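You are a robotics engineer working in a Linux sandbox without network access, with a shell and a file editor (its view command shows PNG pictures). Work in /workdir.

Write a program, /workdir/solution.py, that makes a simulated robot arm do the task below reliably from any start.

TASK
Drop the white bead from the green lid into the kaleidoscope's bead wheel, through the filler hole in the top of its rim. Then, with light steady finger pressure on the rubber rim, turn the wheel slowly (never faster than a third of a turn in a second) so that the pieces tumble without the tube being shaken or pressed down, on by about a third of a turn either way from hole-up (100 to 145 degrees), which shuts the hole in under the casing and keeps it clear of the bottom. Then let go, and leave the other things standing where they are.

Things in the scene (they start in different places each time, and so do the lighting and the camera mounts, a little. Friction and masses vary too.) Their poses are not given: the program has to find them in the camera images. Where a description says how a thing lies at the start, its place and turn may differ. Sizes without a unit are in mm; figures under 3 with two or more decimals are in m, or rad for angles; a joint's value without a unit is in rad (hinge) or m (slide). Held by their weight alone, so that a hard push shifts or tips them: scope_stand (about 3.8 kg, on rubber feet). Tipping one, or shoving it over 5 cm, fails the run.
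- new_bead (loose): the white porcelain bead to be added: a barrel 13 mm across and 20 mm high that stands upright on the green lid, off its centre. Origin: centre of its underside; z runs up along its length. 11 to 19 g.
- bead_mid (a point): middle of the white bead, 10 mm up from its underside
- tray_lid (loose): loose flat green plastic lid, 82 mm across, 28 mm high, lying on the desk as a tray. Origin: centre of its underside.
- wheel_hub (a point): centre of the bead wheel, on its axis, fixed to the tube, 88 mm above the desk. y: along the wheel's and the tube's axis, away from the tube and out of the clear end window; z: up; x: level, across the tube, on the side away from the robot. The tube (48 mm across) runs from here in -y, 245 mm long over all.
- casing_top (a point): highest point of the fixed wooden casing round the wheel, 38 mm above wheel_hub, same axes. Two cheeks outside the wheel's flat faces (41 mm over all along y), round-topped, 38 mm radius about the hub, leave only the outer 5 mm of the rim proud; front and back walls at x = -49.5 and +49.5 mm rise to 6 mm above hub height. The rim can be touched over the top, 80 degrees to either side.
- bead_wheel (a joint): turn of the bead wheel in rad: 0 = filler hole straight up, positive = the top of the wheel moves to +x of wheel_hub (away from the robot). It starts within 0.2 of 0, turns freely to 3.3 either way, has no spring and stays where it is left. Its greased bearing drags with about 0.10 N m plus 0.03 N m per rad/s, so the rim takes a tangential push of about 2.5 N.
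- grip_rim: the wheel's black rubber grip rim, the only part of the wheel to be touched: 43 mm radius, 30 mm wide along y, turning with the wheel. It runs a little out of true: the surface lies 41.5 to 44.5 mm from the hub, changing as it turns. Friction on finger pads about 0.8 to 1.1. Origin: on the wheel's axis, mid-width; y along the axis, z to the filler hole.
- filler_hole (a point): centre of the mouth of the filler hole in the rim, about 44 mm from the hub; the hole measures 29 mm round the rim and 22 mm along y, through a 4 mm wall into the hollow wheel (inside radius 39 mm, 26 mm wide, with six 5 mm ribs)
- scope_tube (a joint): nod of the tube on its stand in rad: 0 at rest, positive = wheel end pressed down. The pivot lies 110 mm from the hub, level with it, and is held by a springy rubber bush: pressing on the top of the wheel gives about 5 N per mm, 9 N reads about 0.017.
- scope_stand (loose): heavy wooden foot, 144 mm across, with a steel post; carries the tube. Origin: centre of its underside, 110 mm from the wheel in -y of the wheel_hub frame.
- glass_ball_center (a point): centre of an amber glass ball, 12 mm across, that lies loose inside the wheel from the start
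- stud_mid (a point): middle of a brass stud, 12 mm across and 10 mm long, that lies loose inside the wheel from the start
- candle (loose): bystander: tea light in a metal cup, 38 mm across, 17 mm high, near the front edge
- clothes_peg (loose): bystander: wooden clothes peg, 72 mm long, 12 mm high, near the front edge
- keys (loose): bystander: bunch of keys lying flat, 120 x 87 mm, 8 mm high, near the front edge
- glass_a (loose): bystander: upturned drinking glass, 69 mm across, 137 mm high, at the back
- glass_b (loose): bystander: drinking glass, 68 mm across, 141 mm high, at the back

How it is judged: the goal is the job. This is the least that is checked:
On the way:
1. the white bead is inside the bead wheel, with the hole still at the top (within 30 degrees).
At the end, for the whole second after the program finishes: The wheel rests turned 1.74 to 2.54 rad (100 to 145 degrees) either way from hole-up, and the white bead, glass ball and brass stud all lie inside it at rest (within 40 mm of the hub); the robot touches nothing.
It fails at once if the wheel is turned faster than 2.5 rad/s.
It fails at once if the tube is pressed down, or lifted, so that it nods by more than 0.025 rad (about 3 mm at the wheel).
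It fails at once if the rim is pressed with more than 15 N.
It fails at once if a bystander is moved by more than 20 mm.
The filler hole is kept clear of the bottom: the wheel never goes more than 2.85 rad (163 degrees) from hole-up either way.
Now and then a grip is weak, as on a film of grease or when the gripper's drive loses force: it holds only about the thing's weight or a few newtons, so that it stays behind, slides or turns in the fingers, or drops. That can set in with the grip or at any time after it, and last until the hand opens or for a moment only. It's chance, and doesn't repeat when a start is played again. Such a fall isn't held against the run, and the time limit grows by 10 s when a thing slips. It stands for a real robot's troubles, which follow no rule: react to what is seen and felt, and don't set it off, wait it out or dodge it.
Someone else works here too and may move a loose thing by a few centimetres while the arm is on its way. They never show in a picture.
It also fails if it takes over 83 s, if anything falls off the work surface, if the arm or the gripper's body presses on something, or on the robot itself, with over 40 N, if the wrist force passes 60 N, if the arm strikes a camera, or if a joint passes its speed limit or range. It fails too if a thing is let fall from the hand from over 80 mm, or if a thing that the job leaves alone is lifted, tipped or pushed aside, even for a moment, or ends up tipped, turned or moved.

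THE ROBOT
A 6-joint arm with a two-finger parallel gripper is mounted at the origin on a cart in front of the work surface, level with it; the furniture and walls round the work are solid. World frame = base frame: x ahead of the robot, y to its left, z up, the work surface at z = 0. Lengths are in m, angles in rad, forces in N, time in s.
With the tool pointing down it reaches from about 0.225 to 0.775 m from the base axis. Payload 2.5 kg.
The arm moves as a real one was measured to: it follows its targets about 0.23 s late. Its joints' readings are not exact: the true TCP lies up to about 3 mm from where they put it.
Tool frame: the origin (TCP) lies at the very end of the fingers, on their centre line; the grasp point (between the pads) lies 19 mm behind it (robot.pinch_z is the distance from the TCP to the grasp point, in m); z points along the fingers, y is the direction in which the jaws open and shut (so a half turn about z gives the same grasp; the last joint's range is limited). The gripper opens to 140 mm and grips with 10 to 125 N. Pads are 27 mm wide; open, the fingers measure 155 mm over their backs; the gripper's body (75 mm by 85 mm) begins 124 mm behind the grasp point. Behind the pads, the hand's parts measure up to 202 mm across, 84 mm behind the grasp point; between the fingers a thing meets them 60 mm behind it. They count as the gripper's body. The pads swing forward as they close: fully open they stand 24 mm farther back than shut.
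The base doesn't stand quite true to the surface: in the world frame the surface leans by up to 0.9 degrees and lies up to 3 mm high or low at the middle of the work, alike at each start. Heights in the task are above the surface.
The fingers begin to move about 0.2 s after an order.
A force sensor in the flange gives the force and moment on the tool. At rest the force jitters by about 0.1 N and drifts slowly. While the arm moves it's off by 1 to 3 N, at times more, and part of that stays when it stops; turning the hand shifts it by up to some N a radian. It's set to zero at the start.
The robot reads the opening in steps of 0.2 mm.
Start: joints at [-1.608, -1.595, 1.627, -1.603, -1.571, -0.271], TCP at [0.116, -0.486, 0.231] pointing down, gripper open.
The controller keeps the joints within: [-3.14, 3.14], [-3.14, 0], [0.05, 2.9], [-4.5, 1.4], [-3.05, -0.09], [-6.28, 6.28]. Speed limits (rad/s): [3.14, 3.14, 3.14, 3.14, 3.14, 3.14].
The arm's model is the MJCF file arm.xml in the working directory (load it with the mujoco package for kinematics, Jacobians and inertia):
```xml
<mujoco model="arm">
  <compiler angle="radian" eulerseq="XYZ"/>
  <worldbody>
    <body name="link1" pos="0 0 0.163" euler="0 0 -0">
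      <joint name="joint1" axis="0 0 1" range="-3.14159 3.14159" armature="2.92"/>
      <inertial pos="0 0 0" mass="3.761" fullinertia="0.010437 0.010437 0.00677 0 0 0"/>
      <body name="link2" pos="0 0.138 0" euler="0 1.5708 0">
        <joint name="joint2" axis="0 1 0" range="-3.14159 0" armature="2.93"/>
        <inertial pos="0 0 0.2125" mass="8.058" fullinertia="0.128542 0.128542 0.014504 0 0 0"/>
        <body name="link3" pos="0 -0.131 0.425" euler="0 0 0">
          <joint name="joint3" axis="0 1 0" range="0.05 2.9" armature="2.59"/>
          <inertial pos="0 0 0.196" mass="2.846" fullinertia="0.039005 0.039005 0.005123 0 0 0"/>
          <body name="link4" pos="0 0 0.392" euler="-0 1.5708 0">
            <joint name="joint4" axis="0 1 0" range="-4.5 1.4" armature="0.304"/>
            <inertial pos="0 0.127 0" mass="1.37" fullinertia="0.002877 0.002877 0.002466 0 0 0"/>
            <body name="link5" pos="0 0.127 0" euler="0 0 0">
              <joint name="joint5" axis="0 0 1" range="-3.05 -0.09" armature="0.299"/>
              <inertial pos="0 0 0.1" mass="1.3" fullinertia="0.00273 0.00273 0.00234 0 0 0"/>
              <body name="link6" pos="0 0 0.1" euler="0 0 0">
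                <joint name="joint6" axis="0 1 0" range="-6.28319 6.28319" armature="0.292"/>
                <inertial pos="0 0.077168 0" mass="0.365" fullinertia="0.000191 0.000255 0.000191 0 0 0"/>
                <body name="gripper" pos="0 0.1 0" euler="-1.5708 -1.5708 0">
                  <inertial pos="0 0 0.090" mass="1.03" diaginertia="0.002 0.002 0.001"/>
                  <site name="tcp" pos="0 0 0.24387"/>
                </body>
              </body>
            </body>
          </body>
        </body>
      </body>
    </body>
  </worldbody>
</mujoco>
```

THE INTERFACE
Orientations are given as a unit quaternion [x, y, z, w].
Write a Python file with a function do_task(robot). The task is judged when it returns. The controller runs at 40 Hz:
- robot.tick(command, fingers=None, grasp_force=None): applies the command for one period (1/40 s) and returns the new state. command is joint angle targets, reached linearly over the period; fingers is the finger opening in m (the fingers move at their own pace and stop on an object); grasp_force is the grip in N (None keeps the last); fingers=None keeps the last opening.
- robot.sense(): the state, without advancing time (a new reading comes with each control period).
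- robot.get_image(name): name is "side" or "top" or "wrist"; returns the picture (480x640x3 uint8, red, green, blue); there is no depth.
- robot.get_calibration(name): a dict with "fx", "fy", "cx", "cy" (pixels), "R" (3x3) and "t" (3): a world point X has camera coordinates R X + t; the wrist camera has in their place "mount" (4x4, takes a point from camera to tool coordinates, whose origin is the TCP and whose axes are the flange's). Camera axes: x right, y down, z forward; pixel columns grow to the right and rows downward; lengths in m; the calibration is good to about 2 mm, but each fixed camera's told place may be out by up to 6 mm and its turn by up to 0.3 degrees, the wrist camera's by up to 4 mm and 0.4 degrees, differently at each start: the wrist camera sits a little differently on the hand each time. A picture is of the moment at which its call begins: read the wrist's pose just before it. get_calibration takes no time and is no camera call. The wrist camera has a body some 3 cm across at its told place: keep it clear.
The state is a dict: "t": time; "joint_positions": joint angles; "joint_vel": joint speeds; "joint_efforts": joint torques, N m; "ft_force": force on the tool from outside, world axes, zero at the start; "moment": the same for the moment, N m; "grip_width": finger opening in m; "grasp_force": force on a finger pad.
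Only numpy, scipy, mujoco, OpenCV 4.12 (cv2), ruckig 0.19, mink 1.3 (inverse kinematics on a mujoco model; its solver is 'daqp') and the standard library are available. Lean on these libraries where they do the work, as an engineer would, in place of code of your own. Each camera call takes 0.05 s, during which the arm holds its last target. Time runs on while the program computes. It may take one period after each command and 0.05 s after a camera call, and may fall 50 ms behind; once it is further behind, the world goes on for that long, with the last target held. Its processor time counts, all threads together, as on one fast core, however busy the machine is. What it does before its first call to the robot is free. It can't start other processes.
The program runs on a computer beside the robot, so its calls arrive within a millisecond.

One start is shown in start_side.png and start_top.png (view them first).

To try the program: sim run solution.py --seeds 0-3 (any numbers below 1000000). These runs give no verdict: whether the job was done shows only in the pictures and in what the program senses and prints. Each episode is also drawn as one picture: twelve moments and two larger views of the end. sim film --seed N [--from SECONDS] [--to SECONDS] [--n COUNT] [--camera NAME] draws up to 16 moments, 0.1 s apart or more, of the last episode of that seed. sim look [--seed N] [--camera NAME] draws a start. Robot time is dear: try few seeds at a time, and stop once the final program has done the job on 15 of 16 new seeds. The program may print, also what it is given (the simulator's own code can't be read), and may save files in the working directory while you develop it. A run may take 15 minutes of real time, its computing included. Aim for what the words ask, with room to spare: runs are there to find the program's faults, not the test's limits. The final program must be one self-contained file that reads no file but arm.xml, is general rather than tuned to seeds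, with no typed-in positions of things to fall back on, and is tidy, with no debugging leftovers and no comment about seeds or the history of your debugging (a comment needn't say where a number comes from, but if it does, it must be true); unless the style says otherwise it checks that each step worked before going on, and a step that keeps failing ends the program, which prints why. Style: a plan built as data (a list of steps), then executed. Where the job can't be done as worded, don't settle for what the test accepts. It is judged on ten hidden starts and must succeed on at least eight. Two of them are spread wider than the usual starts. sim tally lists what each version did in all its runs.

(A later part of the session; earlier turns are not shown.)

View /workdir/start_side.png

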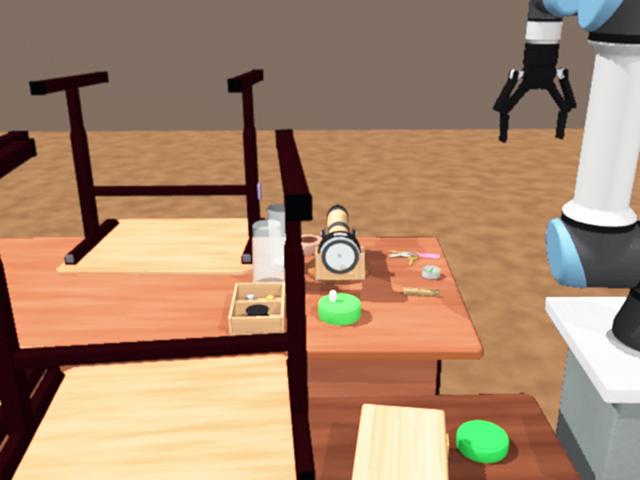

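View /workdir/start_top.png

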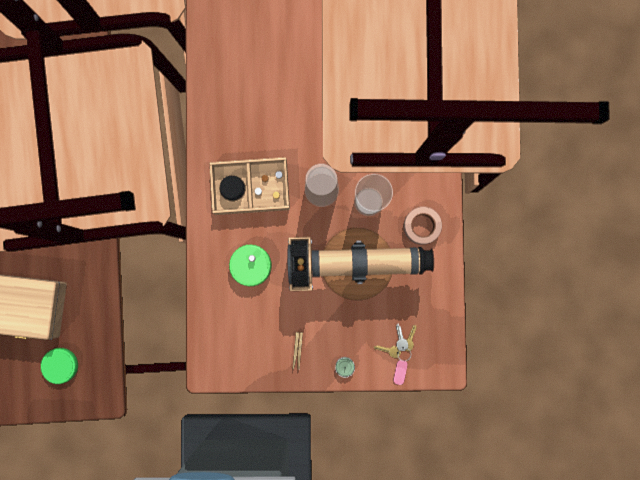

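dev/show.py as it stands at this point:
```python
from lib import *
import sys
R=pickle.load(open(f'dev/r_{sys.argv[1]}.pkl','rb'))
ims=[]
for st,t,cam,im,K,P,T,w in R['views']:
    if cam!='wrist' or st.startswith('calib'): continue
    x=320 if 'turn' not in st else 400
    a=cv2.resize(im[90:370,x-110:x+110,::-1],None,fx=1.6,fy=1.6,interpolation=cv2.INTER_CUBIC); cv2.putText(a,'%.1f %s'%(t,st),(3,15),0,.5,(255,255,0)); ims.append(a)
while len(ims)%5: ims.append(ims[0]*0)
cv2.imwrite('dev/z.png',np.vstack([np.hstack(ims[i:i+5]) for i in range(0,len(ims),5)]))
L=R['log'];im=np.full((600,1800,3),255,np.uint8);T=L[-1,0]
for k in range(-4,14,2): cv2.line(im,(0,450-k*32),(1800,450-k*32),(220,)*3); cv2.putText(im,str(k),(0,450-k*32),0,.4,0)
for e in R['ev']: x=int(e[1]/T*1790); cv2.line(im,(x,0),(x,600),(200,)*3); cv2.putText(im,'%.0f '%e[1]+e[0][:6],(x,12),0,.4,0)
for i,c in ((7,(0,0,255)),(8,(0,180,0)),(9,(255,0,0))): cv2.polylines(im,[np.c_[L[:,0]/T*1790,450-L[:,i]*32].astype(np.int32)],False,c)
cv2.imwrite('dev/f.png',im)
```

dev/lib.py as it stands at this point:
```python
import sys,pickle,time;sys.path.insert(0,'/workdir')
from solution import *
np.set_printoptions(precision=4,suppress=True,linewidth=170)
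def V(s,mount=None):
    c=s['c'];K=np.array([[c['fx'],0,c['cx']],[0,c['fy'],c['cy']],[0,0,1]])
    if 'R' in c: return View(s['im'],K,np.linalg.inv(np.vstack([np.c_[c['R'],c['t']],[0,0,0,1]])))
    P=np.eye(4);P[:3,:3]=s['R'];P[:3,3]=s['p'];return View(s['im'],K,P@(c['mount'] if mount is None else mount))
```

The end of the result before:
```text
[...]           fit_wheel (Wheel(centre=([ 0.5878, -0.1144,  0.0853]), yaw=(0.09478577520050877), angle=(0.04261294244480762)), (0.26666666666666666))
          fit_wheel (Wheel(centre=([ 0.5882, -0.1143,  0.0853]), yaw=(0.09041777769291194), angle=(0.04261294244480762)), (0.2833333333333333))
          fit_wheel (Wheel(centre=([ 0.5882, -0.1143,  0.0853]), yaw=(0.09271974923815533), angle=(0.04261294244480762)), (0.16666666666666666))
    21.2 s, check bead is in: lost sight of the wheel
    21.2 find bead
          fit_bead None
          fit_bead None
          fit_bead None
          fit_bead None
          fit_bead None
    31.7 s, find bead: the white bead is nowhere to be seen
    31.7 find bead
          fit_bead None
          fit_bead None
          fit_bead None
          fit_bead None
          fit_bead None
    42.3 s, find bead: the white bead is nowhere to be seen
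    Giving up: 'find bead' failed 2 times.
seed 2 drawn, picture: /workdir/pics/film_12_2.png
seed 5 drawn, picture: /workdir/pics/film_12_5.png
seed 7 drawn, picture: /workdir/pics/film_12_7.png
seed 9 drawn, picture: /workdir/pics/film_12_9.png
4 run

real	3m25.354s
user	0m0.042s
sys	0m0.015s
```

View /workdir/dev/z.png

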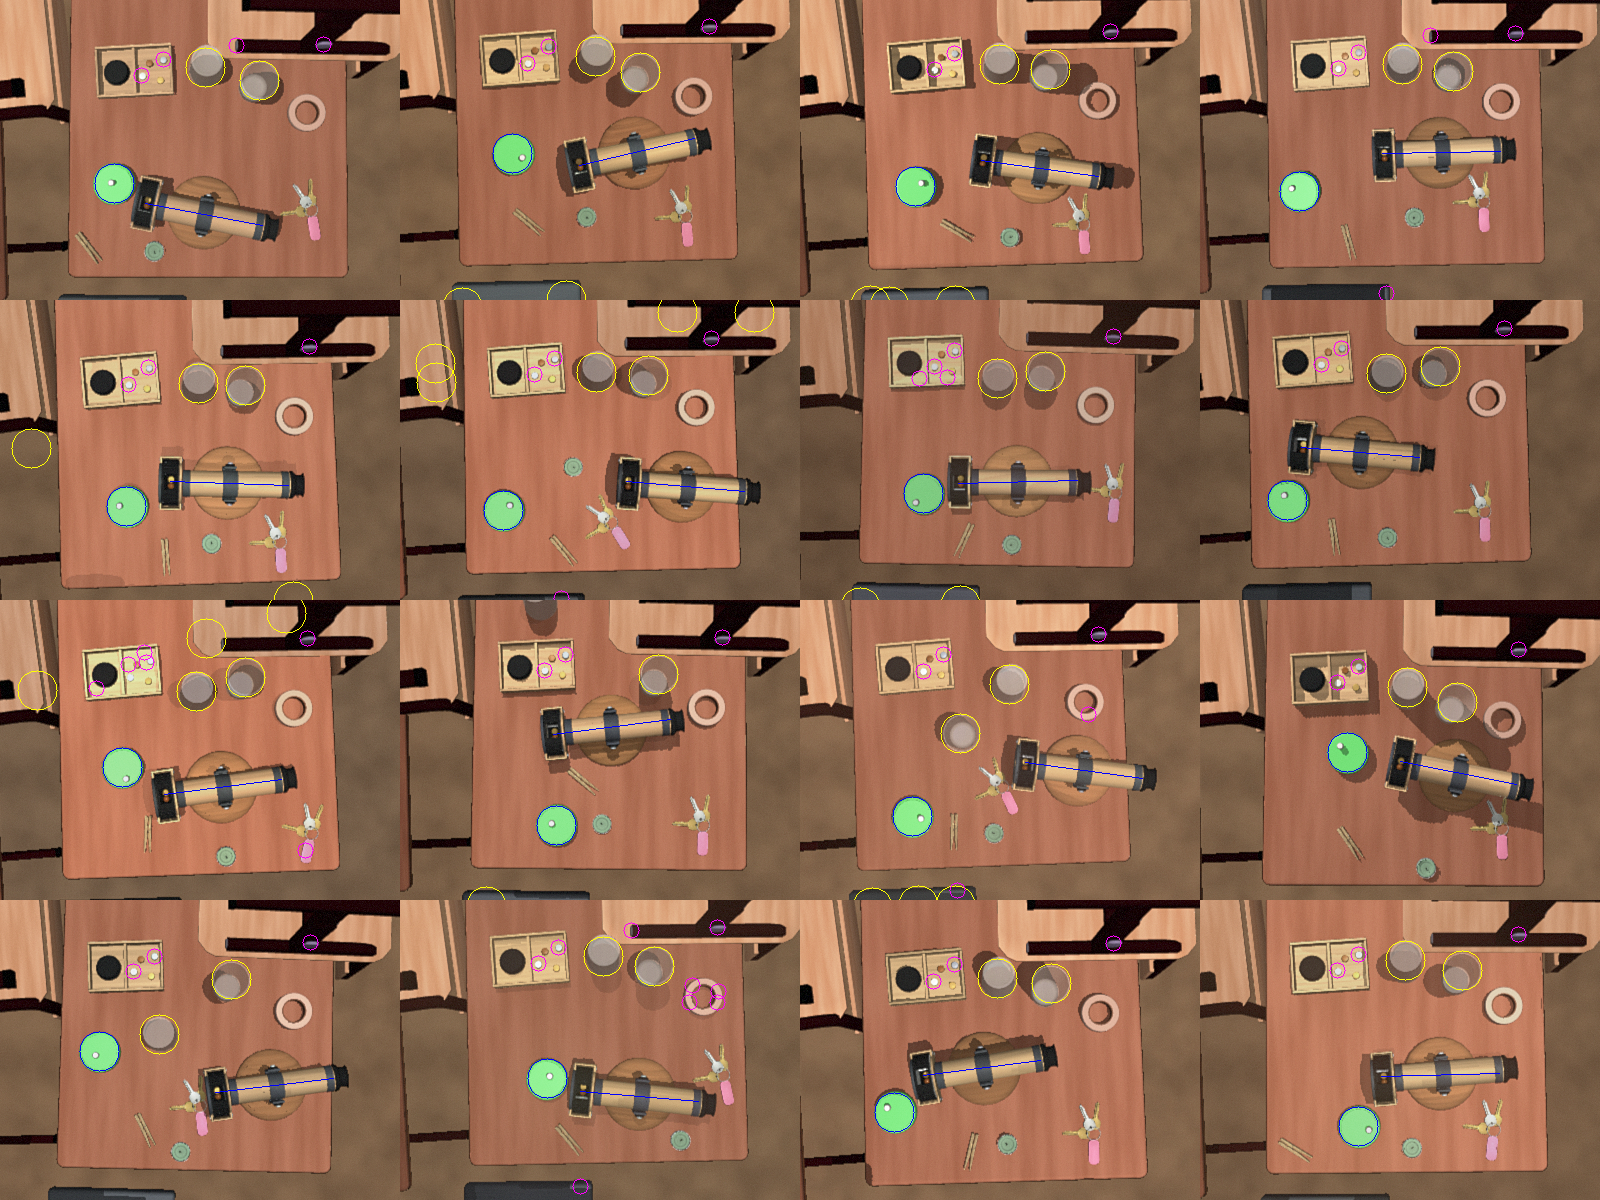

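```bash
cd /workdir; python3 dev/show.py 18834
```

View /workdir/dev/z.png

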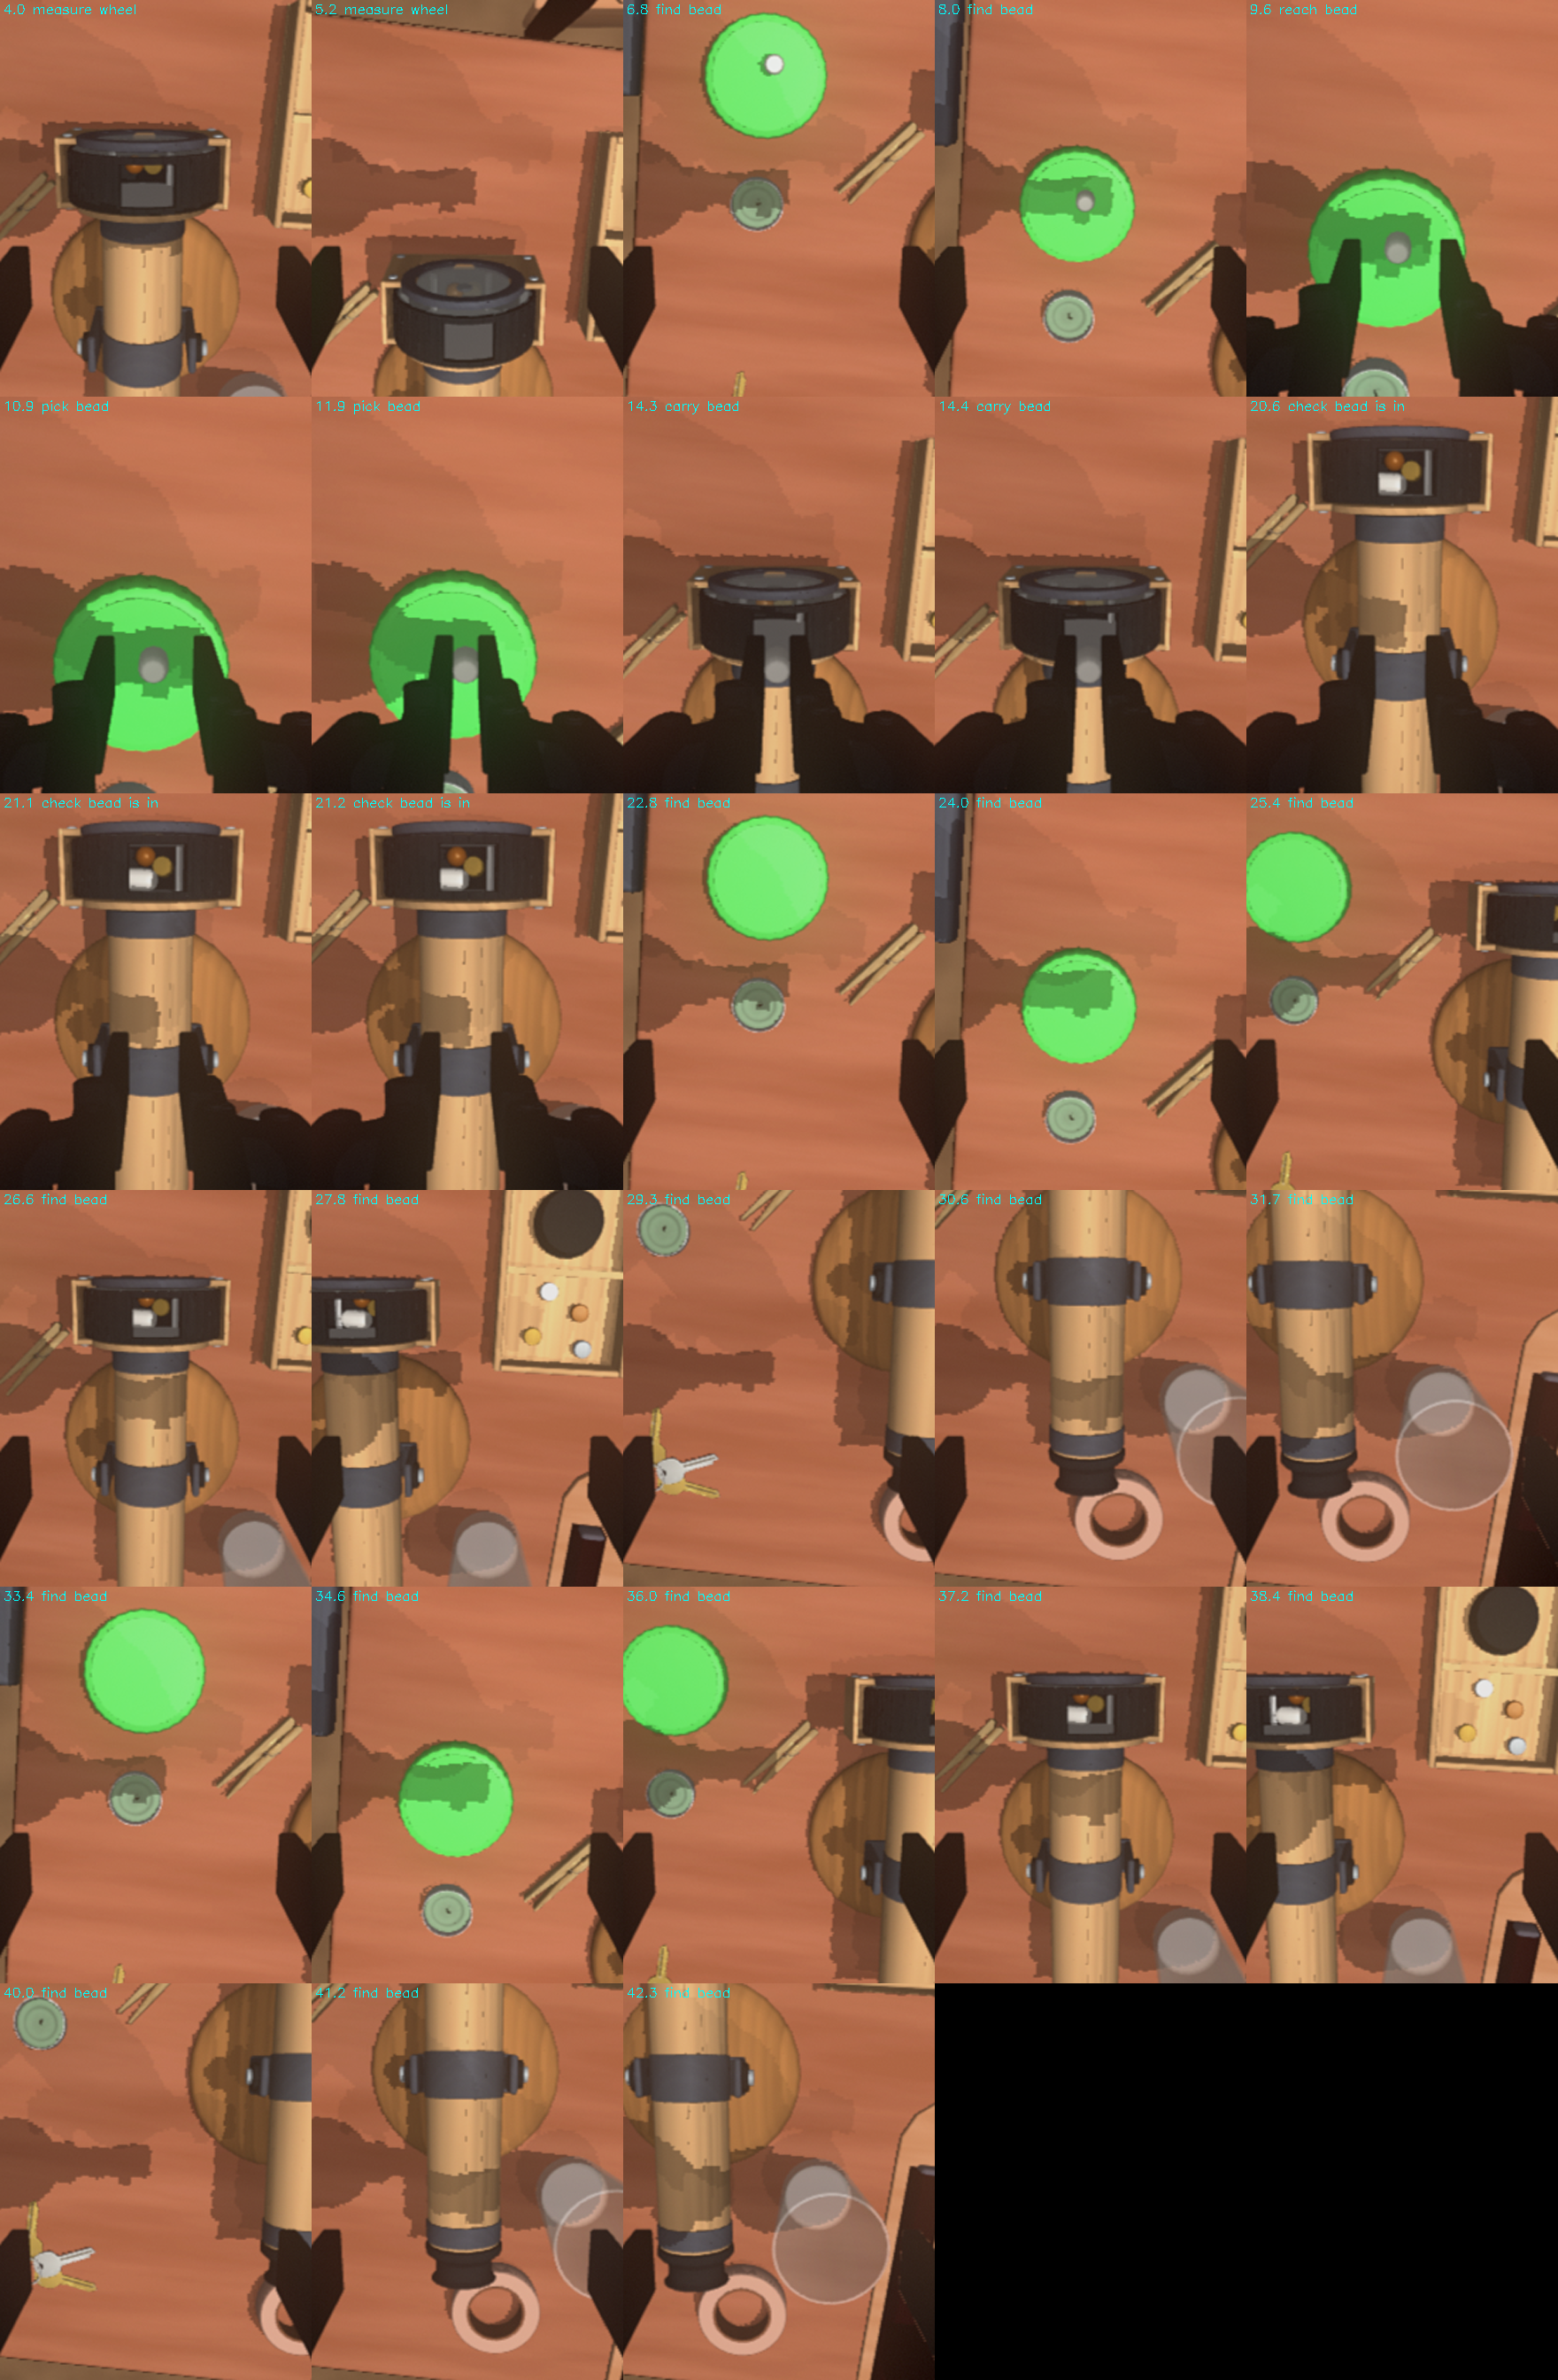

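```bash
cd /workdir; cat > dev/o8.py <<'E'
from lib import *
import glob
from scipy.ndimage import minimum_filter1d
rows=[]
for f in sorted(glob.glob('dev/r_*.pkl')):
    R=pickle.load(open(f,'rb'));c,yaw,a=R['ev'][3][2];w0=Wheel(c,yaw,a);out=[]
    vs=[(v[0],View(v[3],v[4],v[5])) for v in R['views']]
    for st,v in [x for x in vs if x[0].startswith('meas')][1:]+[x for x in vs if x[0].startswith('turn')]:
        w=fit_wheel([v],w0,False)[0]
        an=np.arange(-1.55,1.55,np.radians(.5))
        pr=np.median(sample(brightness(v.image),v.project(w.world(on_drum(an[:,None],np.linspace(-.006,.001,8),.041)))),axis=1)-rim_level(v,w)
        m=minimum_filter1d(pr,31,mode='constant',cval=-99);k=m.argmax();o=m[np.abs(an-an[k])>.6].max()
        out.append('%s lev %.0f best %.0f other %.0f |'%(st[:9],rim_level(v,w),m[k],o))
    print(f[6:11],*out)
    bs=[]
    for st,v in vs:
        if st in('reach bead','pick bead'):
            for p,m in white_blobs(v,.035):
                if abs(p[0]-315)<15 and 230<p[1]<310: bs.append((np.percentile(v.image[m].max(1),[3,50]).round().tolist(),int(m.sum())))
    print('      ',bs)
R=pickle.load(open('dev/r_18834.pkl','rb'));c,yaw,a=R['ev'][3][2];w=Wheel(c,yaw,a);row=[]
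for v in [View(v[3],v[4],v[5]) for v in R['views'] if v[0].split()[0] in('measure','carry','check')][:5]:
    q=v.project(c).astype(int)-[80,60]
    im=cv2.resize(np.minimum(brightness(v.image),rim_level(v,w)+45)[q[1]:q[1]+120,q[0]:q[0]+160]*3,None,fx=4,fy=4,interpolation=cv2.INTER_CUBIC).clip(0,255).astype(np.uint8);im=cv2.cvtColor(im,cv2.COLOR_GRAY2BGR)
    for p in rim_outline(w,v)[0]: cv2.circle(im,tuple(np.round((p-q+.5)*4-.5).astype(int)),1,(0,0,255),-1)
    row.append(im)
cv2.imwrite('dev/z.png',np.vstack([np.hstack(row[:2]),np.hstack(row[3:5])]))
E
python3 dev/o8.py
```

View /workdir/dev/z.png

```text
18060 measure w lev 26 best 119 other 1 | turn half lev 27 best 113 other 2 | turn to g lev 26 best 2 other -1 |
       [([116.0, 184.0], 338), ([113.0, 179.0], 438), ([83.0, 170.0], 410)]
18798 measure w lev 21 best 91 other -0 | turn half lev 21 best 88 other 11 | turn to g lev 21 best 12 other -1 |
       [([119.0, 182.0], 330), ([119.0, 173.0], 449), ([86.0, 152.0], 438)]
18834 measure w lev 47 best 41 other -0 |
       [([108.0, 138.0], 324), ([105.0, 132.0], 425), ([91.0, 136.0], 411)]
19004 measure w lev 35 best 66 other -1 | turn half lev 36 best 65 other 1 | turn to g lev 35 best 3 other -2 |
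       [([107.0, 242.0], 323), ([105.0, 187.0], 413), ([87.0, 166.0], 413)]
19293 measure w lev 40 best 67 other 1 | turn half lev 37 best 69 other 5 | turn to g lev 37 best 7 other 2 |
       [([119.0, 219.0], 325), ([118.0, 198.0], 434)]
20262 measure w lev 32 best 86 other -0 | turn half lev 33 best 82 other 0 | turn to g lev 32 best 2 other -1 |
       [([137.0, 228.0], 336), ([138.0, 172.0], 438), ([91.0, 163.0], 432)]
21498 measure w lev 31 best 72 other -0 | turn half lev 32 best 66 other 1 | turn to g lev 31 best 2 other 0 |
       [([100.0, 117.0], 340), ([99.0, 112.0], 445), ([83.0, 114.0], 403)]
21940 measure w lev 35 best 71 other 0 | turn half lev 35 best 72 other 1 | turn to g lev 34 best 1 other 0 |
       [([129.0, 183.0], 343), ([131.0, 182.0], 454), ([107.0, 186.0], 437)]
```

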